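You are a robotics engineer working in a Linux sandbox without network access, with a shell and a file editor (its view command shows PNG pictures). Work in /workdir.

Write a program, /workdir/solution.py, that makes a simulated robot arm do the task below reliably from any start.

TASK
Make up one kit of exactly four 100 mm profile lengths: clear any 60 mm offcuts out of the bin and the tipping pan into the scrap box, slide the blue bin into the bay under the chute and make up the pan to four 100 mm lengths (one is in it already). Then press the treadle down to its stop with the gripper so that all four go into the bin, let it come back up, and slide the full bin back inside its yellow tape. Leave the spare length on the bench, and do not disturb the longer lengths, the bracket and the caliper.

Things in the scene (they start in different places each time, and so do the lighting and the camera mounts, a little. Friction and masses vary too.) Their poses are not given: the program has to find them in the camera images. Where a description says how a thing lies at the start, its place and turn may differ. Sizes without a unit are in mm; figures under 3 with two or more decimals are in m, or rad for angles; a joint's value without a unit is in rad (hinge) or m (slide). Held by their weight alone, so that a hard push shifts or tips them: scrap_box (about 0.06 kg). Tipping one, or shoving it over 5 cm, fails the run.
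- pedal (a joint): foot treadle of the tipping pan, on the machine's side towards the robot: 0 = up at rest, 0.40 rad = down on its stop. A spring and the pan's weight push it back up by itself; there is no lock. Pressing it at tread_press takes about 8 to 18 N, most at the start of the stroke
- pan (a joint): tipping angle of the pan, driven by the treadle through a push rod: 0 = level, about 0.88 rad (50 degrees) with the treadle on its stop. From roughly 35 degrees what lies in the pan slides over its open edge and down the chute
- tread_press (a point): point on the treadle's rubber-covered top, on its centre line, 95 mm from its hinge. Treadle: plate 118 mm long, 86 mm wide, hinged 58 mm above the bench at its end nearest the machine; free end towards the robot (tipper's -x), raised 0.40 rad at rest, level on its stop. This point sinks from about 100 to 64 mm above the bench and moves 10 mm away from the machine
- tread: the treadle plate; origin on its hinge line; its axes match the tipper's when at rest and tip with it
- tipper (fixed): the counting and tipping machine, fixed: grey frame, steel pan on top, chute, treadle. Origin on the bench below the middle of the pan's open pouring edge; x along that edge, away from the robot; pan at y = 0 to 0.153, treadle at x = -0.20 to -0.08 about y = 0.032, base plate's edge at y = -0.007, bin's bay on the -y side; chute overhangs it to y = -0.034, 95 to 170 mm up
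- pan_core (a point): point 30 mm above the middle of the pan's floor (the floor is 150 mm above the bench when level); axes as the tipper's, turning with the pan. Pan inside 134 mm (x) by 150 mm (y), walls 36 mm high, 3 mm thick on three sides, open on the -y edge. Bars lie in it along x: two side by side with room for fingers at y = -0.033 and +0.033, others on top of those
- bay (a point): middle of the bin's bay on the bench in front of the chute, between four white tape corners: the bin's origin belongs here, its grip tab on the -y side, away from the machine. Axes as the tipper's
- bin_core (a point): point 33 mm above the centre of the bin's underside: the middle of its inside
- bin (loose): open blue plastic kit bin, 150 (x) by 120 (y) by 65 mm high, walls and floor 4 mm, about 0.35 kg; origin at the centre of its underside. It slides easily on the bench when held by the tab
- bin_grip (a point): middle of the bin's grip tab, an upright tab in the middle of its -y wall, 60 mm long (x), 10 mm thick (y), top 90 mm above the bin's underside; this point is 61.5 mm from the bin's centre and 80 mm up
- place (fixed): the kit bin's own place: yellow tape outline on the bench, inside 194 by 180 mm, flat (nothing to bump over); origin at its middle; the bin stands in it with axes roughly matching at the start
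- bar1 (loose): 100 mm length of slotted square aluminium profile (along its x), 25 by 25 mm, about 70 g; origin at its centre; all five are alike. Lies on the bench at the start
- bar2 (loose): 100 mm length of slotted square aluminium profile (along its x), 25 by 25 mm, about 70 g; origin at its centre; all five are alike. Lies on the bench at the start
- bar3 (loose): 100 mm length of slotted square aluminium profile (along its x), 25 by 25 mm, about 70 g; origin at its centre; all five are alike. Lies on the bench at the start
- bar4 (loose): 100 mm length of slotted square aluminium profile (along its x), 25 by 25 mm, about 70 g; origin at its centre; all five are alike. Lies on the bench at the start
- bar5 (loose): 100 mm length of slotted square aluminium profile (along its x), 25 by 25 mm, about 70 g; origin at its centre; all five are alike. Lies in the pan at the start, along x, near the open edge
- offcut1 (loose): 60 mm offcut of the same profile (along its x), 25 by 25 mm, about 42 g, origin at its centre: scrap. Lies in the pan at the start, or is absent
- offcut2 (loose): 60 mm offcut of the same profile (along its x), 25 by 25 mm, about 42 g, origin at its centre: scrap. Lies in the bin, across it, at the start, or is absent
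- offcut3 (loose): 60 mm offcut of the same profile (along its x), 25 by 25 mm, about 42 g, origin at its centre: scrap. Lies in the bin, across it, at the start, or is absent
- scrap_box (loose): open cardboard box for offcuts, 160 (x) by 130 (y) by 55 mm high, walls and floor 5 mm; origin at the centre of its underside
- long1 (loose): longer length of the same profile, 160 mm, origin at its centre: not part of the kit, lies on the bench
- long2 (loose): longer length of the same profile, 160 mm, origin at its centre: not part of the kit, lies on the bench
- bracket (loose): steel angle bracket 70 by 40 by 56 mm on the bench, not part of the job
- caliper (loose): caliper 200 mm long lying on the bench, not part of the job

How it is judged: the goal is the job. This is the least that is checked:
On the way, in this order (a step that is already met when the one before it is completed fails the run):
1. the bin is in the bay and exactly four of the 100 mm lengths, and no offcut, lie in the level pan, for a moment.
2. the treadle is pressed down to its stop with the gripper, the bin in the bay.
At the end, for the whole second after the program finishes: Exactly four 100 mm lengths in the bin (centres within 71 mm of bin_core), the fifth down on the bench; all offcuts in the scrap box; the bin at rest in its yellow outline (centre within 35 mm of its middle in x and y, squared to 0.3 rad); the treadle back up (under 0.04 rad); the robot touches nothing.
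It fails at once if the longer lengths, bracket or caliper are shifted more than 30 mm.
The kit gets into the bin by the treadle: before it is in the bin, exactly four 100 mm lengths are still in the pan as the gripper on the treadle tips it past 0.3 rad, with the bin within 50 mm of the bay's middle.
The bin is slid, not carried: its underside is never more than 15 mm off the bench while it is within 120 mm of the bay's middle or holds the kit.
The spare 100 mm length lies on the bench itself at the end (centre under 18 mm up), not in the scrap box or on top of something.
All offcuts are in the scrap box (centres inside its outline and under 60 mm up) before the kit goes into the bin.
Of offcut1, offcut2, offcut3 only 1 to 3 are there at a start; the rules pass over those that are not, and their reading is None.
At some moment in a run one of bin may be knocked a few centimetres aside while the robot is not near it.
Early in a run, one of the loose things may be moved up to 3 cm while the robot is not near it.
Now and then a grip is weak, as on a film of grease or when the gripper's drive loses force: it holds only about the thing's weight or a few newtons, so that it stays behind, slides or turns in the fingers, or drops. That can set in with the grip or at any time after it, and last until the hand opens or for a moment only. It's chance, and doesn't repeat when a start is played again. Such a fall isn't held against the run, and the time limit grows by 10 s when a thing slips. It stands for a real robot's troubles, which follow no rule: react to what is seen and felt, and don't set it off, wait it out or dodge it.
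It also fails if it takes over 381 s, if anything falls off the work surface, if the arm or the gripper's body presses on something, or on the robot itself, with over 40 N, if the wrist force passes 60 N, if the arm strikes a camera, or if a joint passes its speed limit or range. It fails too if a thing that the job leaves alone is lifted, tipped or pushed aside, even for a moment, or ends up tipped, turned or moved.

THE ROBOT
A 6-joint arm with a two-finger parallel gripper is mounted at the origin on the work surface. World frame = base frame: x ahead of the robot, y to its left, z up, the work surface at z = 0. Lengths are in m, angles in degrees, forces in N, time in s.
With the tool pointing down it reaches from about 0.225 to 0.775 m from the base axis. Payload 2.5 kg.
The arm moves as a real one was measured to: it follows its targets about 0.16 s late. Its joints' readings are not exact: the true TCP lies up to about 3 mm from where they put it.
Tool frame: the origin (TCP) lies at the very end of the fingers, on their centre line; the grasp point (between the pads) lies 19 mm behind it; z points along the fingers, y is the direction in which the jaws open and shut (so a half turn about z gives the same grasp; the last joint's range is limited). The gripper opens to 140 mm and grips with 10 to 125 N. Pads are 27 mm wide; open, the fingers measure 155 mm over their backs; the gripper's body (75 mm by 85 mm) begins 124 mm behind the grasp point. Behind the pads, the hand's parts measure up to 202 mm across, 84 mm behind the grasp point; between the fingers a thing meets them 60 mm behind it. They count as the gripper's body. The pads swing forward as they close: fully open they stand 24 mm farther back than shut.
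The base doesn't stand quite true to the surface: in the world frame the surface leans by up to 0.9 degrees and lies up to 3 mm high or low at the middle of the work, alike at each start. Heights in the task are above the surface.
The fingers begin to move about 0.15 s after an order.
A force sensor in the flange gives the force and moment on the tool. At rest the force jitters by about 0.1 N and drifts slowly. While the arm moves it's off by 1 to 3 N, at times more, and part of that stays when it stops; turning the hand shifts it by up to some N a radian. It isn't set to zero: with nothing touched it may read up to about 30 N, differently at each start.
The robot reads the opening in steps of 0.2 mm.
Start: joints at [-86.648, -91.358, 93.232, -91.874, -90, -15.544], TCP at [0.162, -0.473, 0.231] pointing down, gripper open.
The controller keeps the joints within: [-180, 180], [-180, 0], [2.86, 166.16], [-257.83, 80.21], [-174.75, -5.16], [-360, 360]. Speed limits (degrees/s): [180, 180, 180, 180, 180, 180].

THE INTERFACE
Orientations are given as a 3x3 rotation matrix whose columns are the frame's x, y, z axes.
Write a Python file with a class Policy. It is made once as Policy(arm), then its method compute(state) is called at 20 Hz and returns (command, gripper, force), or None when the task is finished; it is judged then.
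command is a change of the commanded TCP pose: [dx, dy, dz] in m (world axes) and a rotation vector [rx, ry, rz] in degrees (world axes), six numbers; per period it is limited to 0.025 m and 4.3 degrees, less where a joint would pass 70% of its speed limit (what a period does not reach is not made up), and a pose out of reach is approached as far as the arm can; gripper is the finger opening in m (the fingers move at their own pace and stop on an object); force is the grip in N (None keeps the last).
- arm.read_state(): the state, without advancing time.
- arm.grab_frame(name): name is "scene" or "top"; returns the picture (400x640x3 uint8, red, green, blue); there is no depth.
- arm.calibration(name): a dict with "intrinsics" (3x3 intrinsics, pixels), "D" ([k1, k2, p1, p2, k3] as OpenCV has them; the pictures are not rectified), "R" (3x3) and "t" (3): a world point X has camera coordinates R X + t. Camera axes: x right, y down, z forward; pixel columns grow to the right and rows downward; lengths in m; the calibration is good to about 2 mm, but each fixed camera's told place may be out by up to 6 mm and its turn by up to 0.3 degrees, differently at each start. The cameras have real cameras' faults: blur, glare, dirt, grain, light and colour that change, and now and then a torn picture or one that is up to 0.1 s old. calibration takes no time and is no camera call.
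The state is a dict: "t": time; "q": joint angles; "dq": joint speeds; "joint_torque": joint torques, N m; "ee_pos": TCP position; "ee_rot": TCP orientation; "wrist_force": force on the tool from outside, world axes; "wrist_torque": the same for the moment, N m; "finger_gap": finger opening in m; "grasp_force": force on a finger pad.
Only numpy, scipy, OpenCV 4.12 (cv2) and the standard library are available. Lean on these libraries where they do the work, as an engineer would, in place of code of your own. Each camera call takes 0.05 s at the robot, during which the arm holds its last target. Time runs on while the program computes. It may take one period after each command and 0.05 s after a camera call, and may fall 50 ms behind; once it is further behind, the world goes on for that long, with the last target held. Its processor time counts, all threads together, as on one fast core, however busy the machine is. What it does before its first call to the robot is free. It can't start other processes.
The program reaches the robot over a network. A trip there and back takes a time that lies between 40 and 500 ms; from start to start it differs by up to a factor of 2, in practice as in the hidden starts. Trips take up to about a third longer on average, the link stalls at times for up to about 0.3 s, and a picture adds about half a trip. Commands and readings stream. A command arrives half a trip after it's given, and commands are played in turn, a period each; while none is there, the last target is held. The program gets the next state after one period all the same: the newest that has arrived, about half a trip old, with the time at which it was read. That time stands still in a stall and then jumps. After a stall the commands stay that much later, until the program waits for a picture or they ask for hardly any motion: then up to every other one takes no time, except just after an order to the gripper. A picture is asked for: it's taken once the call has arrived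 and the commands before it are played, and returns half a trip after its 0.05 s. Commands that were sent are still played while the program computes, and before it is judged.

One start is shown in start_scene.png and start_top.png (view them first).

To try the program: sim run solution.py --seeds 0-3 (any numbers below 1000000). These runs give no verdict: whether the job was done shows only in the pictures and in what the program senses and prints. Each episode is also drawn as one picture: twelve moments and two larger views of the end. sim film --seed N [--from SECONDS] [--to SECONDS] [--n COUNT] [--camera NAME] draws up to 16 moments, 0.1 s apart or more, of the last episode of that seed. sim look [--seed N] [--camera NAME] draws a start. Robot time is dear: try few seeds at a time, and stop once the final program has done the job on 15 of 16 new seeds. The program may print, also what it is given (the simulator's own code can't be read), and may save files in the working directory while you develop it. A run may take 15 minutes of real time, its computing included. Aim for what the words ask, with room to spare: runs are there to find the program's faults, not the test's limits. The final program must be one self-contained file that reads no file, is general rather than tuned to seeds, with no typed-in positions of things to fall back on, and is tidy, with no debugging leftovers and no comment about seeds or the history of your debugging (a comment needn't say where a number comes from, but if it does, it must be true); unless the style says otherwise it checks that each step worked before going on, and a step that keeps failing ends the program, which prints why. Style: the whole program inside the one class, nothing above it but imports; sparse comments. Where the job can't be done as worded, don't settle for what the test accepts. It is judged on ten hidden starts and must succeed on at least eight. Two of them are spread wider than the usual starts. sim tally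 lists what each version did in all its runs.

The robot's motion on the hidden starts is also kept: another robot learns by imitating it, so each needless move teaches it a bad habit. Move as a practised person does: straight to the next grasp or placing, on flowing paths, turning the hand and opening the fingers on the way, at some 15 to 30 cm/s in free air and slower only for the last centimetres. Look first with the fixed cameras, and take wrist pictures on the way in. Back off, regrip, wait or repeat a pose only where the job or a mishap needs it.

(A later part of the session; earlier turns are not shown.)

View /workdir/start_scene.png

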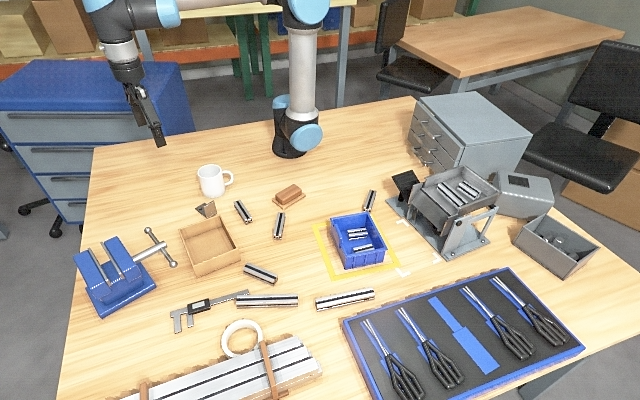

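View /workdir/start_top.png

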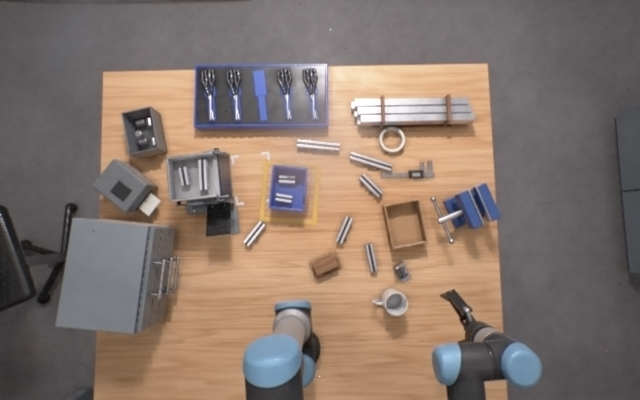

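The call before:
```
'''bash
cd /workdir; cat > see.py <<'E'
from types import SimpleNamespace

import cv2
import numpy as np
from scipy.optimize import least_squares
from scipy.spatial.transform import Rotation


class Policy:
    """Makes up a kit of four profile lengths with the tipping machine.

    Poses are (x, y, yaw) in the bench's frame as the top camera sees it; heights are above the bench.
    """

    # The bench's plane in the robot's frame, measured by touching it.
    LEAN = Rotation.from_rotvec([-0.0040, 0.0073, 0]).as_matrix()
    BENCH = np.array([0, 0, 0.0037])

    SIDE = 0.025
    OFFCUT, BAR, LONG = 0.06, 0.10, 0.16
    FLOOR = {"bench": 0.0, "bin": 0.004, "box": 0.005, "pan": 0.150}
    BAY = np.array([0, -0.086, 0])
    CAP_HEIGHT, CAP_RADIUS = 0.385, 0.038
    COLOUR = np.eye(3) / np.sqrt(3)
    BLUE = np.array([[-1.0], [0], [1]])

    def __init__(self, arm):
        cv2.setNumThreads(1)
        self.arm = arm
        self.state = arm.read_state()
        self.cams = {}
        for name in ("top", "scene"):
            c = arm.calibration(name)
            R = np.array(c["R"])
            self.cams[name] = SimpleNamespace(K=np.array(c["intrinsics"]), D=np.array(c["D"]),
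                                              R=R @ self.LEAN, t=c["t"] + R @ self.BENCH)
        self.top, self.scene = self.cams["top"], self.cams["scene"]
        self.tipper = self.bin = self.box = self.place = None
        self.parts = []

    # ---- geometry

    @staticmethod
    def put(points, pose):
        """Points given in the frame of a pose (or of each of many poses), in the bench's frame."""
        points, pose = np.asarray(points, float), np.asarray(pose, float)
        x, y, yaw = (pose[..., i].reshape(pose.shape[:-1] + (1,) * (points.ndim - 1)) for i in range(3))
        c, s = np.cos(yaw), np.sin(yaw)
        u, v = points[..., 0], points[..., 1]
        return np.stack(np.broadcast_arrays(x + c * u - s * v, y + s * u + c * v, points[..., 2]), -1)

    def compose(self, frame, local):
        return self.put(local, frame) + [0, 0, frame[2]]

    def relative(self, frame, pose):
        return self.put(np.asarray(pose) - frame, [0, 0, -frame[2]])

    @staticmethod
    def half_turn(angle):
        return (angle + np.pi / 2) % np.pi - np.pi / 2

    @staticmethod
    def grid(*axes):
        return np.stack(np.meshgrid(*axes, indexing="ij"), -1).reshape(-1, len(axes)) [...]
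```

View /workdir/pics/a.png

View /workdir/pics/b.png

```text
--- 0
tipper [2.02 1.36 0.86 1.46 0.89 0.99 0.84 1.64 1.02 1.13]
bin [[1.52, 0.68], [0.96, 0.82], [0.81, 0.74], [0.88, 0.82]]
box [[1.12, 1.69, 0.14], [0.38, 0.45, 0.04], [1.02, 1.04, 0.05], [1.3, 1.05, -0.14], [1.1, 0.78, 0.01], [0.81, 1.04, 0.03], [0.65, 0.8, 0.01], [1.06, 1.12, 0.13]]
place 0.069 [-0.002  0.004 -0.052]
reg [ 0.5  0.4 -1.3  0.2  0.7 -0.6 -2.8 -0.1  0.7 -0.7  0.   1.2]
[0.28 0.09 0.41 0.48 0.05 0.98]
pan [ 0.523  0.36  -0.053] [59.0, 0.64, 0.35, 0.34, 1.66, 0.23, 0.01, 0.65, 0.59]
bench [ 0.508 -0.211  2.807] [105.0, 0.64, 0.29, 0.29, 2.92, 2.2, -0.03, 0.52, 0.72]
bench [ 0.508 -0.327  2.461] [105.0, 0.64, 0.29, 0.3, 2.99, -1.38, -0.02, 0.56, 0.68]
bench [0.621 0.409 1.458] [63.0, 0.54, 0.1, 0.34, -0.31, -0.29, -0.28, -0.1, 0.17]
bench [0.422 0.132 2.32 ] [103.0, 0.61, 0.28, 0.3, 2.43, -0.71, -0.04, 0.45, 0.49]
bench [ 0.127 -0.576  0.588] [69.0, 0.53, 0.21, 0.04, 0.06, 0.03, -0.2, 0.44, -0.11]
bench [ 0.724 -0.267  1.282] [163.0, 0.55, 0.29, 0.3, 2.72, 0.19, -0.01, 0.47, 0.41]
bench [ 0.752 -0.028  1.686] [163.0, 0.53, 0.28, 0.3, 2.24, 0.66, -0.03, 0.28, 0.33]
bin [ 0.566 -0.107  1.454] [63.0, 0.56, 0.42, 0.38, 2.91, -0.3, 0.02, 0.62, 0.78]
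bin [ 0.637 -0.11   1.645] [63.0, 0.54, 0.42, 0.43, 2.79, 0.07, -0.01, 0.71, 0.52]
bench [ 0.739 -0.281  1.259] [105.0, 0.44, 0.03, 0.26, 1.77, 2.45, -0.18, -0.12, 0.4]
pan [0.517 0.294 3.069] [101.0, 0.53, 0.36, 0.36, 1.66, -0.43, 0.05, 0.22, 0.49]
bench [ 0.265  0.492 -0.133] [115.0, 0.3, 0.3, 0.38, -0.15, 0.05, -0.0, -0.2, -0.52]
bench [ 0.455 -0.     2.167] [103.0, 0.29, 0.22, 0.22, 2.78, 0.57, -0.01, 0.24, 0.28]
bench [ 0.322 -0.144  0.294] [41.0, 0.36, -0.06, -0.12, -0.35, -0.74, -0.02, -0.22, -0.15]
bench [ 0.523 -0.239  2.873] [57.0, 0.27, 0.19, -0.05, 1.59, 1.08, 0.1, -0.2, -0.14]
pan [0.459 0.353 1.491] [91.0, 0.28, 0.39, 0.38, -0.42, -0.33, -0.23, -0.22, 0.27]
bench [0.257 0.463 2.971] [65.0, 0.25, 0.38, 0.25, -0.74, 0.31, -0.04, -0.75, 0.12]
box [ 0.503 -0.447  1.726] [85.0, 0.26, -0.07, -0.08, -0.18, 0.52, 0.02, -0.09, 0.08]
bench [0.284 0.461 3.025] [119.0, 0.24, 0.36, 0.26, -0.4, 0.18, 0.08, -0.57, 0.07]
bin [ 0.545 -0.107  1.565] [59.0, 0.25, 0.45, 0.69, 0.33, -0.24, 0.43, -0.03, -0.33]
bench [ 0.499 -0.23   2.762] [89.0, 0.24, 0.19, -0.08, 1.23, 0.47, 0.16, -0.11, -0.14]
bench [ 0.497 -0.343  2.465] [97.0, 0.28, 0.27, -0.05, 0.57, -0.02, 0.46, 0.54, -0.06]
--- 1
tipper [1.97 1.23 0.99 1.53 1.09 1.32 0.67 0.32 1.16 0.97]
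bin [[1.89, 1.15], [0.87, 0.83], [0.93, 0.81], [0.9, 0.8]]
box [[0.86, 0.91, 0.09], [1.15, 1.6, 0.01], [0.59, 0.25, -0.02], [0.85, 0.75, -0.05], [0.19, 0.82, -0.04], [0.46, 0.27, -0.04], [0.74, 0.41, -0.04], [0.53, 0.37, -0.05]]
place 0.104 [ 0.001 -0.018 -0.024]
reg [-0.2 -0.1 -0.9 -0.7  0.3 -0.6 -0.6  0.4  1.  -0.   0.7  2.8]
[0.25 0.13 0.42 0.17 0.02 0.77]
bench [ 0.126 -0.568  0.615] [63.0, 0.75, 0.19, 0.03, -0.08, -0.06, -0.37, 0.53, -0.2]
bench [ 0.574 -0.2    0.031] [103.0, 0.54, 0.31, 0.32, 2.41, -0.31, 0.01, 0.49, 0.49]
pan [0.548 0.256 0.165] [99.0, 0.56, 0.39, 0.4, 2.32, -0.18, 0.0, 0.53, 0.14]
bench [ 0.436 -0.238 -0.082] [99.0, 0.53, 0.31, 0.31, 2.41, -1.58, -0.0, 0.34, 0.26]
pan [0.546 0.328 0.114] [57.0, 0.5, 0.39, 0.39, 2.35, 0.37, -0.0, 0.44, 0.33]
bench [ 0.414 -0.099  2.259] [101.0, 0.5, 0.29, 0.3, 2.31, 0.4, -0.01, 0.15, 0.21]
bench [0.415 0.079 2.222] [107.0, 0.47, 0.28, 0.29, 1.27, 0.19, -0.01, 0.13, 0.12]
bench [ 0.711 -0.26   1.307] [161.0, 0.45, 0.31, 0.32, 2.39, -0.4, -0.01, 0.45, 0.33]
bench [ 0.724 -0.009  1.379] [159.0, 0.43, 0.31, 0.32, 1.93, 0.01, 0.02, 0.45, 0.26]
bench [ 0.716 -0.31   1.1  ] [49.0, 0.36, 0.3, 0.34, 0.72, -0.67, 0.06, 0.1, 0.15]
bench [ 0.272 -0.11   1.962] [51.0, 0.37, -0.04, 0.01, 0.12, -0.01, 0.01, -0.03, -0.16]
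bench [ 0.735 -0.057  1.414] [65.0, 0.28, 0.01, 0.28, 1.87, 1.07, -0.08, -0.15, 0.18]
bench [0.545 0.578 2.454] [83.0, 0.3, 0.39, 0.33, 1.72, 1.99, -0.06, -0.08, -0.13]
bench [ 0.261  0.491 -0.12 ] [99.0, 0.18, 0.26, 0.33, 0.03, -0.01, 0.04, 0.05, -0.42]
box [0.468 0.339 1.668] [61.0, 0.3, 0.39, 0.4, 0.22, 0.23, 0.23, 0.47, 0.21]
bench [ 0.744 -0.014  1.398] [147.0, 0.26, 0.01, 0.24, 2.02, 1.72, 0.04, -0.12, -0.02]
pan [0.55  0.235 0.163] [97.0, 0.31, 0.42, 0.43, 1.59, 1.58, -0.04, -0.22, -0.06]
bench [0.648 0.346 1.698] [153.0, 0.28, 0.04, 0.34, -0.49, -0.09, -0.33, -0.02, 0.45]
bench [ 0.326 -0.103  2.002] [41.0, 0.36, -0.06, -0.07, -0.02, -0.27, 0.22, -0.32, -0.07]
bench [ 0.172 -0.527  1.002] [43.0, 0.32, 0.07, 0.01, -0.12, -0.05, -0.34, 0.13, -0.2]
pan [0.548 0.308 0.085] [61.0, 0.26, 0.42, 0.42, 0.94, 1.32, -0.07, -0.18, 0.14]
bench [ 0.269 -0.051  0.471] [41.0, 0.32, -0.02, -0.01, -0.36, -0.04, -0.08, -0.03, -0.14]
pan [0.609 0.246 1.903] [41.0, 0.2, 0.41, 0.43, 0.05, -0.09, 0.16, 0.1, -0.07]
box [0.461 0.383 1.611] [45.0, 0.13, 0.3, 0.16, -0.63, -0.2, 0.07, 0.13, -0.03]
--- 2
tipper [1.85 1.4  0.99 0.94 1.16 1.16 0.8  0.46 1.84 0.89]
bin [[1.89, 1.06], [1.27, 1.01], [1.12, 0.2], [0.96, 0.85]]
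box [[1.0, 1.17, -0.05], [0.43, 0.58, -0.03], [0.78, 0.82, 0.01], [1.19, 1.16, 0.0], [0.91, 0.75, -0.06], [1.0, 1.11, -0.02], [1.19, 1.18, -0.05], [0.97, 1.12, -0.01]]
place 0.098 [-0.001 -0.013 -0.004]
reg [-0.1 -0.2  0.5 -0.7  0.5  0.2 -1.   1.1 -0.9  0.9  0.5 -5.1]
[0.22 0.11 0.38 0.13 0.03 1.  ]
pan [0.559 0.308 0.053] [61.0, 0.7, 0.38, 0.37, 2.9, 0.68, -0.01, 0.65, 0.56]
pan [0.576 0.238 0.118] [105.0, 0.63, 0.38, 0.39, 2.94, -0.51, -0.0, 0.7, 0.13]
bench [0.706 0.028 1.905] [161.0, 0.57, 0.29, 0.34, 2.8, 0.43, 0.02, 0.22, 0.67]
bench [ 0.452 -0.14   1.591] [85.0, 0.61, 0.32, 0.01, -0.21, -0.41, 0.23, 0.41, -0.25]
bench [0.46  0.054 2.251] [103.0, 0.59, 0.31, 0.34, 2.87, -1.39, 0.01, 0.19, 0.65]
bin [ 0.672 -0.143  1.591] [65.0, 0.63, 0.41, 0.45, 2.71, 1.11, -0.0, 0.95, 0.53]
bench [ 0.39  -0.207  1.213] [101.0, 0.57, 0.3, 0.32, 2.7, -0.01, -0.01, 0.15, 0.29]
bench [ 0.625 -0.3    0.069] [99.0, 0.58, 0.32, 0.34, 2.67, -1.11, -0.02, 0.4, 0.37]
bench [ 0.746 -0.243  1.241] [161.0, 0.54, 0.29, 0.31, 2.74, 0.38, 0.02, 0.04, 0.39]
bench [ 0.471 -0.132  1.545] [99.0, 0.56, 0.29, 0.34, 2.76, -0.39, -0.02, 0.14, 0.68]
bench [0.498 0.363 1.394] [57.0, 0.46, 0.3, 0.13, -0.36, -0.54, 0.04, -0.27, -0.13]
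bench [ 0.276 -0.116  1.955] [83.0, 0.38, -0.06, -0.03, 0.54, 0.01, 0.02, -0.14, -0.18]
bench [ 0.128 -0.581  0.597] [71.0, 0.46, 0.22, 0.04, -0.06, -0.12, -0.44, 0.22, -0.2]
bench [0.496 0.331 1.6  ] [91.0, 0.46, 0.39, 0.38, -0.45, 0.04, 0.13, -0.25, -0.01]
bin [ 0.695 -0.146  1.577] [61.0, 0.37, 1.16, 0.55, 0.49, 2.07, -0.37, -0.28, -0.37]
pan [0.561 0.289 0.165] [59.0, 0.34, 0.39, 0.39, -1.1, 1.52, -0.3, -0.29, 0.44]
pan [0.571 0.216 0.117] [87.0, 0.37, 0.38, 0.4, 2.3, 1.9, -0.04, -0.19, -0.07]
bench [0.552 0.565 2.474] [85.0, 0.32, 0.33, 0.31, 2.18, 2.69, -0.07, -0.02, -0.13]
bench [ 0.73  -0.234  1.233] [159.0, 0.27, 0.3, -0.04, 0.56, -0.07, 0.12, 0.54, -0.07]
bench [ 0.709 -0.364  1.515] [43.0, 0.27, 0.26, 0.04, 0.44, -0.23, 0.13, -0.12, -0.13]
pan [0.573 0.216 0.124] [93.0, 0.36, 0.38, 0.4, 2.24, 1.95, -0.12, -0.22, 0.03]
bench [ 0.373 -0.202  1.245] [71.0, 0.3, 0.31, 0.07, -0.93, -0.11, 0.07, 0.56, -0.07]
bench [ 0.617 -0.322  0.04 ] [87.0, 0.24, -0.03, 0.23, 1.33, 0.84, -0.02, -0.19, -0.01]
bench [ 0.45  -0.549  1.901] [41.0, 0.29, 0.33, 0.19, -0.07, -0.04, 0.08, 0.17, 0.01]
bench [0.282 0.451 3.025] [119.0, 0.21, 0.27, 0.2, -0.55, -0.23, 0.04, -0.24, -0.01]
--- 3
tipper [2.14 2.13 1.33 1.04 1.34 1.26 1.26 1.16 1.45 1.17]
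bin [[1.89, 1.12], [1.48, 1.12], [1.01, 0.87], [1.12, 0.74]]
box [[1.42, 1.86, -0.08], [1.24, 1.66, 0.1], [1.22, 1.15, -0.01], [1.25, 0.45, 0.01], [0.93, 0.97, 0.27], [1.2, 0.74, -0.01]]
place 0.119 [-0.008 -0.001 -0.076]
reg [ 0.2 -0.2  0.6 -0.5  0.5 -0.2 -2.2  1.  -3.   1.2  0.3 -0.4]
[0.25 0.14 0.39 0.21 0.04 1.  ]
pan [ 0.558  0.31  -0.031] [103.0, 0.57, 0.44, 0.42, 2.94, 0.43, -0.01, 0.83, 0.06]
bench [ 0.279 -0.11   1.934] [77.0, 0.58, -0.14, -0.05, 0.29, -0.18, 0.04, -0.12, -0.36]
bench [0.476 0.145 2.932] [101.0, 0.64, 0.38, 0.42, 2.87, -0.87, 0.01, 0.56, 0.72]
bench [ 0.491 -0.106  2.585] [101.0, 0.64, 0.33, 0.37, 2.9, 1.21, 0.01, 0.2, 0.52]
bin [0.645 0.014 1.342] [67.0, 0.61, 0.53, 0.52, 2.75, 0.32, 0.0, 0.71, 0.69]
bench [ 0.727 -0.253  1.272] [161.0, 0.56, 0.31, 0.37, 2.91, 0.11, -0.01, 0.1, 0.34]
bench [ 0.286  0.566 -0.083] [161.0, 0.53, 0.45, 0.5, -0.22, 0.79, -0.25, -0.06, -0.14]
bench [ 0.466 -0.197  0.221] [101.0, 0.61, 0.37, 0.33, 2.89, -0.81, 0.02, 0.45, 0.1]
bench [ 0.757 -0.038  1.703] [159.0, 0.55, 0.31, 0.37, 2.89, 0.35, 0.01, 0.06, 0.4]
bench [ 0.587 -0.298  1.624] [101.0, 0.54, 0.32, 0.34, 2.9, -0.0, 0.02, 0.19, 0.18]
bench [ 0.133 -0.584  0.629] [75.0, 0.53, 0.27, 0.06, -0.07, -0.07, -0.4, 0.33, -0.29]
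bench [0.291 0.457 3.023] [105.0, 0.37, 0.33, 0.26, -0.71, 1.04, 0.0, -0.03, -0.01]
bench [0.559 0.57  2.456] [91.0, 0.35, 0.41, 0.36, 2.21, 2.83, -0.06, -0.06, -0.14]
bench [0.652 0.285 1.354] [57.0, 0.14, 0.4, 0.49, 0.26, -0.21, 0.19, -0.01, -0.15]
pan [0.634 0.321 1.464] [113.0, 0.37, 0.4, 0.43, 1.08, -0.51, -0.07, 0.51, -0.03]
pan [0.58  0.37  3.045] [61.0, 0.36, 0.41, 0.41, 2.87, 1.78, 0.0, 0.61, 0.82]
bench [ 0.68  -0.46   3.045] [61.0, 0.2, 0.31, 0.19, -0.29, 0.4, 0.14, 0.07, -0.07]
bench [0.471 0.125 2.868] [97.0, 0.25, 0.38, 0.03, 0.94, 0.65, 0.34, 0.05, -0.31]
bench [ 0.465 -0.219  0.197] [89.0, 0.22, -0.01, 0.27, 0.72, -1.63, -0.0, -0.28, -0.01]
box [ 0.597 -0.457  1.427] [115.0, 0.26, -0.06, -0.08, -0.02, 0.32, 0.18, -0.24, -0.05]
bench [ 0.715 -0.381  1.907] [45.0, 0.27, 0.22, -0.01, 0.4, -0.51, 0.12, -0.16, -0.12]
--- 4
tipper [1.76 0.87 1.   0.98 0.53 0.75 0.91 0.77 1.19 0.95]
bin [[1.85, 1.15], [0.92, 0.83], [0.93, 0.81], [0.84, 0.83]]
box [[1.39, 1.21, -0.07], [0.97, 1.51, -0.02], [0.74, 1.03, 0.08], [0.88, 1.06, -0.03], [0.7, 1.0, 0.02], [1.04, 1.03, -0.07], [0.37, 0.16, -0.02], [0.24, 0.45, -0.02]]
place 0.077 [0.005 0.002 0.02 ]
reg [ 0.4 -0.5 -0.2  0.4 -0.5 -0.6 -1.1  1.2  0.1  1.4  4.1 -1.6]
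[0.2  0.1  0.44 0.21 0.04 1.1 ]
pan [0.588 0.287 2.219] [103.0, 0.68, 0.41, 0.41, 2.58, 0.81, 0.05, 0.61, 0.41]
bench [ 0.54  -0.192  0.262] [101.0, 0.66, 0.34, 0.35, 2.05, -0.9, -0.0, 0.52, 0.59]
bench [ 0.547 -0.26   0.064] [101.0, 0.65, 0.33, 0.35, 1.8, 1.18, -0.02, 0.56, 0.64]
bench [ 0.371 -0.218  0.101] [101.0, 0.64, 0.3, 0.32, 0.99, -0.04, -0.02, 0.33, 0.39]
bench [0.412 0.117 2.502] [101.0, 0.6, 0.33, 0.33, 2.67, -1.29, -0.01, 0.35, 0.39]
bin [ 0.611 -0.045  1.389] [65.0, 0.56, 0.47, 0.51, 2.43, -0.45, -0.02, 0.83, 0.58]
bench [ 0.13  -0.565  0.595] [61.0, 0.64, 0.1, -0.01, -0.05, -0.06, -0.56, 0.56, -0.21]
bench [ 0.743 -0.002  1.713] [161.0, 0.53, 0.35, 0.36, 2.66, 0.34, -0.03, 0.5, 0.4]
bench [ 0.715 -0.259  1.339] [161.0, 0.57, 0.35, 0.35, 2.27, 0.39, -0.01, 0.62, 0.5]
bench [ 0.748 -0.215  1.402] [63.0, 0.37, 0.0, 0.23, 1.89, 2.31, -0.07, -0.21, -0.24]
bench [ 0.141 -0.603  0.845] [49.0, 0.55, 0.04, 0.16, -0.01, -0.08, 0.56, -0.26, 0.18]
bench [0.528 0.281 1.486] [63.0, 0.41, 0.43, 0.44, 0.12, -0.14, 0.08, 0.15, 0.68]
bin [ 0.636 -0.043  1.434] [55.0, 0.35, 1.19, 0.77, 0.38, 2.2, -0.01, -0.24, -0.59]
bench [0.551 0.573 2.466] [79.0, 0.34, 0.42, 0.37, 2.87, 2.68, -0.14, -0.05, -0.21]
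box [ 0.457 -0.37   0.08 ] [81.0, 0.3, -0.07, -0.06, -0.27, -1.45, -0.11, 0.04, -0.14]
bench [ 0.317 -0.137  0.39 ] [45.0, 0.3, -0.01, -0.08, 0.22, -0.56, 0.17, -0.19, -0.01]
box [ 0.552 -0.457  1.589] [41.0, 0.42, -0.05, -0.1, -0.06, -0.41, 0.3, -0.04, -0.05]
bench [ 0.769 -0.034  1.662] [81.0, 0.26, 0.05, 0.24, 1.72, 2.69, -0.05, -0.07, -0.14]
bench [ 0.297  0.456 -0.139] [87.0, 0.18, 0.22, 0.31, -1.45, 1.77, 0.0, -0.12, -0.03]
bench [ 0.551 -0.472  1.405] [57.0, 0.22, -0.07, -0.1, -0.01, -0.36, 0.2, -0.2, -0.09]
box [ 0.524 -0.362  0.   ] [51.0, 0.29, -0.09, -0.1, 0.04, -0.61, -0.09, 0.11, -0.1]
bench [0.312 0.48  2.931] [63.0, 0.12, 0.39, 0.34, -0.06, 0.29, -0.07, -0.15, -0.05]
bench [0.765 0.002 1.724] [157.0, 0.16, 0.04, 0.24, 1.84, 2.57, -0.03, -0.08, -0.17]
--- 5
tipper [2.03 0.86 1.23 1.26 1.45 0.96 0.75 1.21 1.28 0.81]
bin [[1.81, 0.97], [1.54, 0.91], [1.31, 0.83], [1.14, 0.66]]
box [[0.95, 1.11, 0.09], [1.15, 1.99, -0.14], [1.18, 1.31, 0.07], [0.39, 0.5, 0.02], [0.75, 0.83, -0.02], [1.03, 1.03, 0.04], [1.02, 1.5, -0.14]]
place 0.13 [-0.006  0.006 -0.048]
reg [ 0.1  0.   0.2 -0.3  0.4 -0.1 -1.   1.1  2.2  0.7 -4.5 -6.7]
[0.26 0.14 0.41 0.23 0.04 1.06]
bench [0.432 0.025 2.968] [101.0, 0.6, 0.25, 0.29, 2.59, -1.23, -0.0, 0.22, 0.59]
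bench [ 0.499 -0.344  2.082] [101.0, 0.59, 0.26, 0.26, 3.07, -0.03, -0.02, 0.28, 0.25]
bench [ 0.419 -0.087  1.78 ] [101.0, 0.59, 0.25, 0.26, 3.11, 0.11, -0.04, 0.19, 0.18]
bench [ 0.393 -0.24   0.849] [101.0, 0.6, 0.28, 0.27, 2.76, 0.03, 0.01, 0.53, 0.24]
bench [ 0.757 -0.036  1.581] [159.0, 0.5, 0.26, 0.28, 2.51, 0.31, -0.01, 0.17, 0.31]
bin [0.625 0.007 1.414] [65.0, 0.53, 0.4, 0.43, 2.77, -0.51, 0.0, 0.67, 0.51]
bench [ 0.719 -0.251  1.115] [161.0, 0.52, 0.27, 0.28, 2.67, -0.13, -0.01, 0.35, 0.3]
bin [0.554 0.023 1.496] [65.0, 0.55, 0.43, 0.36, 2.96, 0.91, -0.01, 0.52, 0.81]
pan [0.546 0.3   2.876] [99.0, 0.51, 0.23, 0.23, 2.6, -1.01, -0.0, 0.14, 0.53]
bench [ 0.123 -0.583  0.588] [55.0, 0.48, 0.22, 0.08, -0.02, -0.11, -0.13, 0.36, -0.15]
bench [ 0.27   0.484 -0.113] [111.0, 0.38, 0.26, 0.31, 0.19, 0.06, 0.06, 0.05, -0.34]
bin [0.532 0.028 1.464] [61.0, 0.37, 0.58, 0.81, 0.82, -0.14, 0.02, -0.48, -0.35]
bench [ 0.323 -0.488  1.728] [117.0, 0.29, -0.12, -0.04, -0.38, 0.19, -0.16, -0.06, -0.07]
pan [0.48  0.328 1.509] [117.0, 0.31, 0.26, 0.21, -0.13, 1.0, -0.04, 0.02, 0.57]
bench [ 0.403 -0.261  0.812] [81.0, 0.24, -0.0, 0.23, 1.72, 1.26, -0.0, -0.13, -0.03]
bench [0.522 0.516 2.504] [69.0, 0.15, 0.28, 0.18, 0.78, -0.9, 0.59, -0.29, -0.13]
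bench [ 0.738 -0.255  1.117] [115.0, 0.25, 0.01, 0.25, 0.9, -1.49, -0.1, -0.08, 0.43]
bench [0.433 0.003 2.976] [99.0, 0.22, 0.27, 0.02, 1.3, 0.78, 0.06, -0.21, -0.27]
bench [0.281 0.456 3.018] [115.0, 0.23, 0.33, 0.28, 0.36, -0.64, 0.05, -0.36, 0.2]
bench [ 0.385 -0.548  0.314] [49.0, 0.26, 0.21, -0.04, 0.82, -0.88, 0.22, 0.43, 0.06]
pan [0.517 0.286 2.787] [53.0, 0.22, 0.32, 0.34, 1.75, -0.47, 0.12, -0.11, -0.24]
--- 6
tipper [1.4  1.89 1.18 0.84 1.08 0.79 0.99 1.39 0.74 0.61]
bin [[1.86, 1.01], [1.39, 1.02], [1.21, 0.55], [1.21, 0.55]]
box [[1.4, 1.98, -0.1], [0.61, 0.65, 0.01], [1.14, 1.52, 0.03], [1.09, 1.23, -0.1], [0.3, 0.52, -0.03], [0.91, 0.85, 0.06], [0.91, 1.11, -0.09], [0.78, 0.98, -0.0]]
place 0.126 [ 0.006 -0.012  0.044]
reg [ 0.  -0.1  0.2  0.2 -0.1  0.1 -2.1  0.5  0.9 -0.3  0.  -0.4]
[0.17 0.09 0.34 0.18 0.03 0.82]
pan [0.535 0.298 0.064] [101.0, 0.75, 0.4, 0.41, 3.01, 1.03, 0.03, 0.39, 0.3]
pan [0.541 0.355 0.006] [59.0, 0.71, 0.4, 0.42, 2.84, 0.4, 0.01, 0.25, 0.2]
bench [0.477 0.131 2.316] [101.0, 0.69, 0.33, 0.33, 3.04, -0.83, -0.0, 0.41, 0.19]
bench [ 0.6   -0.143  2.896] [101.0, 0.66, 0.32, 0.32, 2.33, 1.95, -0.0, 0.47, 0.37]
bin [ 0.471 -0.017  1.741] [63.0, 0.62, 0.49, 0.47, 2.9, 1.22, 0.02, 0.61, 0.78]
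bin [ 0.539 -0.003  1.748] [65.0, 0.62, 0.47, 0.49, 2.66, 1.01, -0.02, 0.77, 0.64]
bench [ 0.558 -0.295  1.237] [101.0, 0.59, 0.33, 0.33, 2.25, 0.37, 0.03, 0.53, 0.38]
bench [ 0.417 -0.179  1.587] [101.0, 0.57, 0.35, 0.31, 1.45, 0.15, 0.01, 0.51, 0.14]
bench [ 0.761 -0.061  1.622] [161.0, 0.52, 0.34, 0.35, 2.9, 0.76, -0.03, 0.31, 0.27]
bench [ 0.716 -0.267  1.08 ] [163.0, 0.54, 0.34, 0.36, 2.36, 0.2, -0.02, 0.5, 0.39]
bench [ 0.114 -0.577  0.594] [61.0, 0.75, 0.16, 0.03, -0.08, -0.04, -0.7, 0.54, -0.23]
bench [ 0.318 -0.143  0.376] [43.0, 0.52, -0.03, -0.11, 0.23, -0.8, 0.16, -0.26, 0.01]
bench [0.549 0.568 2.447] [79.0, 0.37, 0.37, 0.3, 2.54, 2.48, -0.04, -0.14, -0.2]
bench [ 0.332 -0.113  1.962] [41.0, 0.42, -0.12, -0.16, -0.18, -1.56, -0.07, -0.5, -0.27]
bench [0.496 0.139 2.287] [81.0, 0.26, 0.04, 0.3, 1.34, -2.03, -0.08, -0.07, 0.49]
bench [0.635 0.274 1.394] [57.0, 0.32, 0.06, 0.33, 0.04, -0.48, -0.06, -0.04, -0.16]
bench [0.283 0.481 3.004] [103.0, 0.2, 0.35, 0.29, -0.04, 0.06, 0.03, -0.22, -0.2]
bench [0.45  0.509 1.585] [73.0, 0.3, 0.15, 0.3, 0.82, -0.1, -0.0, 0.28, -0.03]
bin [ 0.564 -0.015  1.616] [49.0, 0.28, 1.09, 0.73, 0.29, 2.36, -0.22, -0.39, -0.29]
bench [ 0.707 -0.326  0.924] [45.0, 0.2, 0.09, 0.24, 0.7, 1.21, -0.12, -0.39, -0.02]
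bench [0.633 0.391 1.508] [101.0, 0.34, 0.18, 0.39, -0.13, -0.4, -0.37, 0.01, 0.12]
bin [ 0.56  -0.005  1.742] [73.0, 0.09, 1.12, 0.56, -0.4, 2.35, -0.66, -0.34, 0.2]
box [ 0.433 -0.462 -0.028] [99.0, 0.2, -0.07, -0.13, 0.48, 0.38, 0.02, -0.32, -0.13]
pan [0.592 0.288 1.681] [51.0, 0.14, 0.4, 0.41, -1.01, -0.05, 0.17, 0.36, -0.08]
bench [ 0.575 -0.303  1.268] [73.0, 0.21, -0.01, 0.29, 1.92, 2.05, -0.35, -0.14, 0.42]
--- 7
tipper [1.75 1.29 1.73 0.97 1.24 1.12 1.12 0.99 0.93 1.21]
bin [[1.89, 1.1], [1.25, 0.92], [0.92, 0.82], [1.31, 0.79]]
box [[1.44, 1.53, -0.04], [1.05, 0.81, -0.04], [0.9, 0.56, 0.15], [1.13, 1.18, 0.05], [0.46, 0.43, 0.01], [1.18, 1.06, 0.15], [1.22, 0.96, -0.0]]
place 0.09 [-0.003 -0.006 -0.072]
reg [ 0.1 -0.3  0.9 -0.2 -0.1  0.  -1.   0.3 -2.1  0.8  1.8 -0.4]
[0.17 0.08 0.33 0.15 0.05 1.05]
pan [0.619 0.23  3.005] [103.0, 0.77, 0.46, 0.46, 2.88, 0.16, 0.0, 0.38, 0.77]
bench [ 0.14  -0.575  0.6  ] [69.0, 0.77, 0.2, 0.03, -0.05, -0.04, -0.5, 0.07, -0.22]
pan [0.633 0.291 2.767] [61.0, 0.73, 0.45, 0.46, 2.7, -0.38, 0.02, 0.42, 0.74]
bench [0.458 0.081 0.471] [101.0, 0.68, 0.38, 0.36, 2.78, 0.15, -0.01, 0.42, 0.44]
bench [ 0.567 -0.295  0.495] [103.0, 0.66, 0.36, 0.38, 2.82, 0.02, 0.03, 0.24, 0.52]
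bench [ 0.406 -0.247  0.601] [103.0, 0.65, 0.35, 0.38, 2.79, 0.19, 0.01, 0.29, 0.47]
bench [ 0.481 -0.073  0.93 ] [101.0, 0.63, 0.34, 0.4, 2.73, 0.1, -0.01, 0.33, 0.63]
bin [ 0.572 -0.163  1.722] [63.0, 0.58, 0.58, 0.52, 2.94, 1.26, 0.02, 0.47, 0.91]
bench [ 0.71  -0.047  1.491] [153.0, 0.4, 0.32, -0.03, 0.19, -0.24, 0.13, -0.61, -0.29]
bench [ 0.719 -0.288  0.987] [161.0, 0.59, 0.37, 0.41, 2.79, 0.4, 0.02, 0.42, 0.7]
bench [ 0.735 -0.045  1.473] [161.0, 0.53, 0.38, 0.43, 2.84, 0.82, -0.0, 0.45, 0.78]
bin [ 0.643 -0.146  1.684] [67.0, 0.58, 0.49, 0.5, 2.79, 1.19, -0.05, 1.0, 0.79]
bench [0.532 0.232 1.591] [55.0, 0.53, 0.46, 0.5, -0.08, -0.0, 0.27, 0.07, -0.06]
bench [ 0.703 -0.276  0.963] [159.0, 0.36, 0.37, 0.04, 0.14, -0.18, 0.27, 0.24, -0.17]
bin [ 0.548 -0.159  1.669] [47.0, 0.45, 0.75, 1.09, 1.21, -0.32, 0.08, -0.57, -0.18]
pan [0.614 0.212 2.98 ] [103.0, 0.44, 0.46, 0.44, 2.13, 0.52, 0.33, 0.63, -0.14]
bench [ 0.46  -0.068  0.944] [87.0, 0.36, 0.33, -0.02, 0.23, -0.12, 0.21, 0.24, -0.1]
pan [0.634 0.27  2.925] [49.0, 0.39, 0.47, 0.44, 1.17, -1.04, 0.19, 0.25, -0.12]
bench [ 0.275 -0.111  1.972] [85.0, 0.32, -0.08, -0.02, 0.36, -0.02, 0.03, -0.18, -0.18]
bench [ 0.63  -0.467  2.703] [51.0, 0.24, 0.29, 0.21, 0.61, 0.64, -0.04, -0.1, -0.04]
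bench [0.552 0.567 2.493] [85.0, 0.35, 0.42, 0.38, 1.83, 2.01, -0.21, -0.02, -0.25]
bin [ 0.62  -0.147  1.632] [63.0, 0.28, 0.68, 1.19, 1.1, 0.22, 0.28, -0.4, -0.26]
pan [0.614 0.276 2.709] [45.0, 0.32, 0.48, 0.44, 1.0, -0.02, 0.08, 0.04, -0.16]
--- 8
tipper [1.79 1.14 1.06 0.74 0.9  1.01 0.96 0.96 1.1  0.43]
bin [[1.73, 1.01], [1.44, 0.99], [0.74, 0.56], [1.16, 0.08]]
box [[1.75, 1.96, -0.11], [0.43, 0.47, -0.01], [1.46, 1.7, -0.1], [1.43, 1.51, -0.11], [1.32, 0.99, -0.11], [0.19, 0.1, 0.08], [0.73, 1.05, 0.04], [1.25, 1.26, 0.02]]
place 0.125 [-0.006  0.001 -0.052]
reg [-0.1 -0.1  0.2 -0.4  0.1 -0.  -2.8  1.1  0.7  0.5  0.  -0.7]
[0.23 0.13 0.43 0.17 0.04 1.2 ]
bench [0.57  0.226 1.605] [73.0, 0.71, 0.43, 0.42, -0.1, 0.03, 0.25, 0.12, 0.19]
pan [0.656 0.25  1.337] [101.0, 0.74, 0.41, 0.41, 2.95, -0.21, -0.0, 0.47, 0.34]
bench [0.463 0.062 0.588] [101.0, 0.7, 0.33, 0.33, 2.9, -0.13, -0.01, 0.37, 0.34]
bench [ 0.537 -0.217  0.825] [101.0, 0.68, 0.32, 0.35, 3.07, 0.38, -0.02, 0.3, 0.43]
bench [ 0.409 -0.101  1.437] [101.0, 0.62, 0.34, 0.32, 2.78, -0.58, 0.02, 0.3, 0.25]
bench [ 0.425 -0.232  1.885] [103.0, 0.61, 0.35, 0.33, 2.69, -0.2, 0.03, 0.52, 0.34]
bin [ 0.596 -0.054  1.591] [65.0, 0.67, 0.44, 0.46, 2.89, -0.57, 0.01, 1.1, 0.62]
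bench [ 0.758 -0.064  1.531] [163.0, 0.61, 0.35, 0.36, 3.06, 0.41, 0.05, 0.63, 0.49]
bin [ 0.524 -0.037  1.676] [65.0, 0.62, 0.47, 0.45, 2.97, -0.16, 0.02, 0.69, 0.87]
bench [ 0.724 -0.274  1.186] [163.0, 0.6, 0.33, 0.35, 2.77, 0.46, 0.01, 0.46, 0.46]
box [ 0.525 -0.34  -0.005] [157.0, 0.35, -0.11, -0.1, -0.19, 0.05, 0.13, -0.07, -0.14]
bin [ 0.618 -0.056  1.634] [61.0, 0.42, 1.13, 0.57, 0.34, 2.77, -0.42, -0.34, -0.39]
bin [ 0.501 -0.029  1.55 ] [45.0, 0.42, 0.63, 0.91, -0.16, -0.16, 0.12, -0.43, -0.33]
bench [ 0.328 -0.104  1.921] [49.0, 0.43, -0.08, -0.09, 0.19, -0.44, 0.05, -0.38, -0.27]
bench [ 0.286 -0.059  0.354] [53.0, 0.46, -0.07, -0.01, -0.02, 0.02, -0.18, -0.05, -0.17]
bench [ 0.117 -0.589  0.614] [67.0, 0.55, -0.27, -0.01, -0.01, -0.02, -0.68, 0.4, -0.32]
bench [0.3   0.449 3.056] [57.0, 0.43, 0.31, 0.29, -0.3, -0.01, 0.0, 0.1, -0.01]
bench [0.517 0.241 3.038] [65.0, 0.25, 0.22, 0.37, 0.1, 0.21, 0.6, -0.13, -0.06]
bench [ 0.775 -0.104  1.591] [65.0, 0.39, 0.09, 0.34, 2.26, 3.0, -0.38, 0.01, 0.41]
bench [0.553 0.564 2.457] [87.0, 0.33, 0.39, 0.33, 2.14, 2.48, -0.16, -0.05, -0.11]
bench [0.751 0.223 1.631] [65.0, 0.25, 0.09, 0.38, 1.54, -0.49, -0.15, -0.11, 0.18]
bench [ 0.26   0.478 -0.127] [117.0, 0.24, 0.32, 0.37, 0.19, 0.49, -0.04, -0.08, -0.1]
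bench [ 0.444 -0.225  1.986] [53.0, 0.31, 0.02, 0.32, 0.17, 1.94, -0.18, -0.18, 0.17]
bin [ 0.616 -0.055  1.514] [59.0, 0.39, 1.23, 0.5, -0.03, 2.65, -0.88, -0.41, 0.14]
bench [ 0.744 -0.316  0.257] [51.0, 0.22, 0.27, 0.07, 0.31, -0.68, 0.16, -0.09, -0.14]
box [ 0.506 -0.464  0.013] [119.0, 0.2, -0.2, -0.21, 0.82, 1.05, 0.03, -0.61, -0.18]
pan [0.684 0.294 1.611] [43.0, 0.22, 0.48, 0.45, 1.35, -0.89, -0.07, -0.28, 0.03]
bench [0.199 0.569 3.015] [155.0, 0.23, 0.45, 0.41, 0.01, 0.44, 0.16, -0.04, -0.1]
bench [0.681 0.192 0.045] [109.0, 0.28, 0.32, 0.43, 0.21, -1.12, -0.39, -0.01, 0.0]
bench [ 0.461 -0.543  1.926] [41.0, 0.27, 0.18, 0.38, 0.13, 0.09, -0.29, 0.01, 0.06]
--- 9
tipper [1.69 0.85 1.15 1.14 0.87 0.88 0.7  0.98 0.88 0.75]
bin [[1.82, 0.93], [1.43, 0.93], [1.21, 0.19], [0.88, 0.67]]
box [[1.46, 2.06, -0.17], [1.23, 1.36, -0.15], [0.79, 1.31, 0.12], [0.88, 1.06, 0.18], [0.51, 0.68, -0.09], [1.07, 1.15, -0.16], [0.77, 0.76, -0.14], [0.69, 0.87, -0.13]]
place 0.087 [-0.005 -0.007 -0.072]
reg [ 0.5  0.2 -0.4 -0.6  1.1 -0.5 -1.6  0.6 -0.7  0.3  0.8  0. ]
[0.25 0.14 0.35 0.17 0.04 0.89]
pan [0.642 0.231 0.153] [99.0, 0.61, 0.28, 0.29, 1.59, 0.13, -0.01, 0.49, 0.09]
bench [ 0.523 -0.031  2.948] [101.0, 0.59, 0.18, 0.21, 2.86, -1.78, -0.0, 0.14, 0.48]
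bench [ 0.561 -0.317  3.012] [101.0, 0.55, 0.21, 0.21, 2.51, -1.51, -0.0, 0.34, 0.46]
bench [ 0.429 -0.137  0.688] [101.0, 0.56, 0.21, 0.19, 1.79, -0.64, 0.01, 0.46, 0.13]
box [ 0.311 -0.337  1.551] [93.0, 0.48, -0.16, -0.1, -0.2, 0.32, -0.14, -0.16, -0.08]
bench [ 0.723 -0.321  1.026] [55.0, 0.51, 0.21, 0.21, 0.64, -1.45, -0.02, -0.15, 0.42]
bench [ 0.734 -0.264  1.065] [161.0, 0.51, 0.19, 0.2, 2.51, -0.51, -0.0, 0.42, 0.43]
bench [ 0.736 -0.074  1.803] [161.0, 0.51, 0.19, 0.2, 2.56, 0.28, 0.01, 0.11, 0.34]
bench [0.264 0.463 2.979] [67.0, 0.46, 0.3, 0.26, -1.45, -0.02, 0.05, -0.3, 0.15]
bin [ 0.66  -0.161  1.648] [63.0, 0.53, 0.36, 0.35, 2.74, 0.48, 0.03, 0.66, 0.49]
bench [0.282 0.488 3.013] [101.0, 0.42, 0.27, 0.24, 0.11, -0.12, -0.02, -0.2, -0.04]
bench [ 0.138 -0.573  0.597] [75.0, 0.45, 0.15, -0.02, -0.06, -0.02, -0.17, 0.34, -0.12]
bench [0.451 0.057 2.88 ] [99.0, 0.47, 0.22, 0.24, 2.8, -0.43, -0.01, 0.13, 0.52]
bench [0.585 0.181 1.483] [57.0, 0.38, 0.31, 0.3, 0.49, -0.14, 0.12, 0.31, 0.26]
bench [0.452 0.034 2.905] [95.0, 0.3, 0.16, 0.0, 1.75, 1.33, -0.02, -0.15, -0.15]
bench [ 0.521 -0.051  2.995] [89.0, 0.25, 0.11, -0.21, 1.02, 0.58, 0.12, 0.07, -0.2]
bench [ 0.438 -0.156  0.657] [87.0, 0.23, -0.07, 0.14, 0.82, 1.21, -0.07, -0.18, 0.04]
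bench [ 0.747 -0.279  1.088] [153.0, 0.25, -0.04, 0.16, 1.23, -0.25, -0.01, -0.04, 0.32]
--- 10
tipper [1.99 1.01 1.21 0.99 0.97 1.08 0.82 0.98 0.98 0.96]
bin [[1.9, 1.1], [1.46, 0.97], [1.31, 0.95], [0.93, 0.92]]
box [[1.48, 1.7, -0.07], [1.04, 0.88, 0.1], [0.57, 0.59, -0.04], [0.5, 0.63, -0.02], [0.96, 0.98, -0.07], [1.13, 1.52, 0.03], [1.14, 0.84, 0.0], [1.21, 1.33, 0.03]]
place 0.092 [ 0.003  0.002 -0.012]
reg [ 0.1 -0.2 -0.3 -0.4  0.3 -0.3 -1.5  2.2 -0.1  2.   1.2 -1. ]
[0.16 0.1  0.34 0.21 0.03 0.86]
pan [0.53  0.221 2.618] [103.0, 0.66, 0.45, 0.45, 1.75, 1.3, 0.02, 0.32, 0.55]
bench [ 0.578 -0.311  2.78 ] [105.0, 0.59, 0.38, 0.37, 2.66, 1.95, -0.01, 0.5, 0.59]
bench [0.48  0.064 2.404] [103.0, 0.59, 0.33, 0.37, 0.9, -1.08, -0.02, 0.19, 0.25]
bench [0.449 0.014 2.348] [103.0, 0.59, 0.35, 0.35, 1.67, -0.74, -0.01, 0.21, 0.19]
bench [ 0.118 -0.572  0.588] [65.0, 0.6, 0.22, 0.06, -0.05, -0.06, -0.42, 0.53, -0.19]
bench [0.638 0.345 1.491] [45.0, 0.6, 0.1, 0.41, 0.04, -0.07, -0.24, -0.1, 0.36]
bench [ 0.445 -0.103  1.941] [101.0, 0.55, 0.37, 0.35, 2.55, 0.49, -0.03, 0.47, 0.24]
bench [ 0.716 -0.226  1.081] [159.0, 0.51, 0.37, 0.38, 2.21, -0.27, -0.01, 0.47, 0.42]
bin [ 0.633 -0.12   1.591] [67.0, 0.57, 0.51, 0.55, 2.05, -0.72, 0.01, 0.83, 0.4]
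bin [ 0.561 -0.111  1.696] [63.0, 0.54, 0.52, 0.49, 2.16, 0.73, 0.02, 0.73, 0.87]
bench [ 0.768 -0.025  1.58 ] [91.0, 0.48, 0.08, 0.35, 1.28, 0.98, -0.11, -0.09, 0.3]
bench [ 0.747 -0.038  1.526] [161.0, 0.51, 0.37, 0.37, 1.5, 0.6, -0.02, 0.44, 0.28]
bench [0.298 0.458 3.01 ] [61.0, 0.4, 0.34, 0.27, -0.84, 0.84, -0.01, -0.03, -0.03]
bin [ 0.537 -0.111  1.661] [61.0, 0.42, 0.72, 1.0, -0.66, -0.09, 0.11, -0.58, -0.51]
bench [0.639 0.321 1.69 ] [73.0, 0.32, 0.11, 0.44, -0.25, -0.54, -0.16, -0.13, -0.17]
bench [ 0.267  0.487 -0.128] [99.0, 0.26, 0.33, 0.4, -0.06, -0.18, 0.03, 0.08, -0.43]
bench [0.552 0.572 2.493] [81.0, 0.35, 0.37, 0.32, 1.83, 2.1, -0.07, -0.1, -0.06]
bench [ 0.456 -0.083  1.942] [49.0, 0.39, 0.06, 0.36, 1.55, 1.86, -0.18, -0.04, 0.54]
bench [ 0.276 -0.11   1.897] [59.0, 0.31, -0.08, -0.03, 0.31, 0.05, 0.03, -0.14, -0.12]
bin [ 0.651 -0.125  1.591] [55.0, 0.42, 1.24, 0.53, -1.3, 1.32, -0.7, -0.2, 0.43]
pan [0.472 0.221 1.43 ] [51.0, 0.26, 0.48, 0.48, -0.26, 0.26, -0.26, -0.21, 0.01]
bench [ 0.753 -0.202  1.109] [69.0, 0.28, 0.01, 0.29, 1.57, 2.17, -0.08, -0.18, 0.05]
bin [ 0.581 -0.111  1.625] [61.0, 0.36, 1.15, 0.61, 1.68, 1.52, -0.4, -0.06, 0.25]
pan [0.522 0.205 2.637] [87.0, 0.32, 0.45, 0.48, 1.42, 0.65, 0.29, 0.64, 0.02]
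bench [ 0.27  -0.08   1.565] [47.0, 0.16, -0.09, -0.02, -0.12, 0.13, -0.04, -0.23, -0.03]
bench [ 0.717 -0.271  1.128] [71.0, 0.21, -0.01, 0.26, 1.95, 2.57, -0.05, -0.2, -0.05]
--- 11
tipper [1.4  0.67 0.26 0.52 0.42 0.38 0.72 0.55 0.33 0.67]
bin [[1.27, 0.57], [0.7, 0.46], [1.01, 0.35], [0.72, 0.42]]
box [[0.71, 1.43, 0.04], [0.73, 1.26, 0.14], [0.58, 0.78, 0.05], [0.7, 1.14, -0.06], [0.56, 1.49, -0.08], [0.58, 1.4, 0.05], [0.23, 0.83, -0.0], [0.61, 1.38, 0.05]]
place 0.022 [ 0.011 -0.001  0.04 ]
reg [-0.2 -0.  -0.2 -0.5  0.4 -0.  -0.9  0.1 -0.  -0.2  4.4  0.7]
[0.15 0.08 0.3  0.19 0.02 0.75]
pan [0.551 0.319 1.394] [101.0, 0.44, 0.23, 0.22, 2.63, 0.28, 0.02, 0.2, 0.23]
bench [ 0.716 -0.249  1.089] [161.0, 0.41, 0.14, 0.17, 2.74, 0.81, -0.02, 0.3, 0.37]
bench [0.506 0.097 0.169] [101.0, 0.4, 0.15, 0.14, 2.85, -0.02, 0.03, 0.22, 0.18]
bench [0.442 0.028 0.145] [99.0, 0.39, 0.16, 0.15, 2.86, 0.19, 0.0, 0.15, 0.15]
bin [ 0.519 -0.125  1.571] [61.0, 0.36, 0.28, 0.33, 2.47, 1.06, 0.04, 0.43, 0.26]
bench [6.740e-01 1.000e-03 1.637e+00] [159.0, 0.31, 0.12, 0.13, 2.72, 0.4, -0.01, 0.24, 0.13]
bench [ 0.484 -0.356  2.747] [101.0, 0.3, 0.18, 0.16, 2.32, 2.07, 0.04, 0.27, 0.11]
bench [0.269 0.455 3.019] [113.0, 0.24, 0.14, 0.1, -1.85, 1.08, -0.03, 0.01, 0.0]
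bin [ 0.449 -0.126  1.4  ] [61.0, 0.28, 0.35, 0.31, 2.71, 1.5, 0.02, 0.27, 0.34]
bench [0.659 0.36  1.47 ] [153.0, 0.23, 0.01, 0.2, -0.14, -0.22, -0.16, -0.01, 0.06]
bench [0.648 0.254 1.371] [45.0, 0.2, -0.01, 0.17, 0.13, -0.42, 0.03, -0.11, 0.02]
bench [ 0.701 -0.24   1.085] [161.0, 0.19, 0.16, -0.06, 0.97, -0.14, 0.2, 0.42, -0.06]
bench [ 0.351 -0.233  3.023] [95.0, 0.24, 0.21, 0.19, 2.78, 1.98, -0.01, 0.16, 0.07]
bench [0.692 0.031 1.608] [105.0, 0.17, -0.04, 0.09, 2.29, 2.63, -0.08, -0.04, 0.16]
bench [0.545 0.568 2.467] [81.0, 0.17, 0.22, 0.16, 2.12, 2.29, -0.09, -0.05, -0.1]
bench [ 0.457 -0.517  0.217] [55.0, 0.15, 0.16, -0.01, 0.28, -1.37, 0.12, -0.04, -0.05]
pan [0.571 0.319 1.404] [91.0, 0.14, 0.24, 0.23, -1.62, -0.6, -0.04, -0.1, 0.37]
bench [ 0.382 -0.41   0.211] [141.0, 0.14, 0.02, 0.01, 0.83, -1.25, -0.03, 0.06, -0.11]
bin [ 0.538 -0.125  1.577] [59.0, 0.14, 0.61, 0.3, 0.45, 2.28, -0.41, -0.18, 0.27]
```

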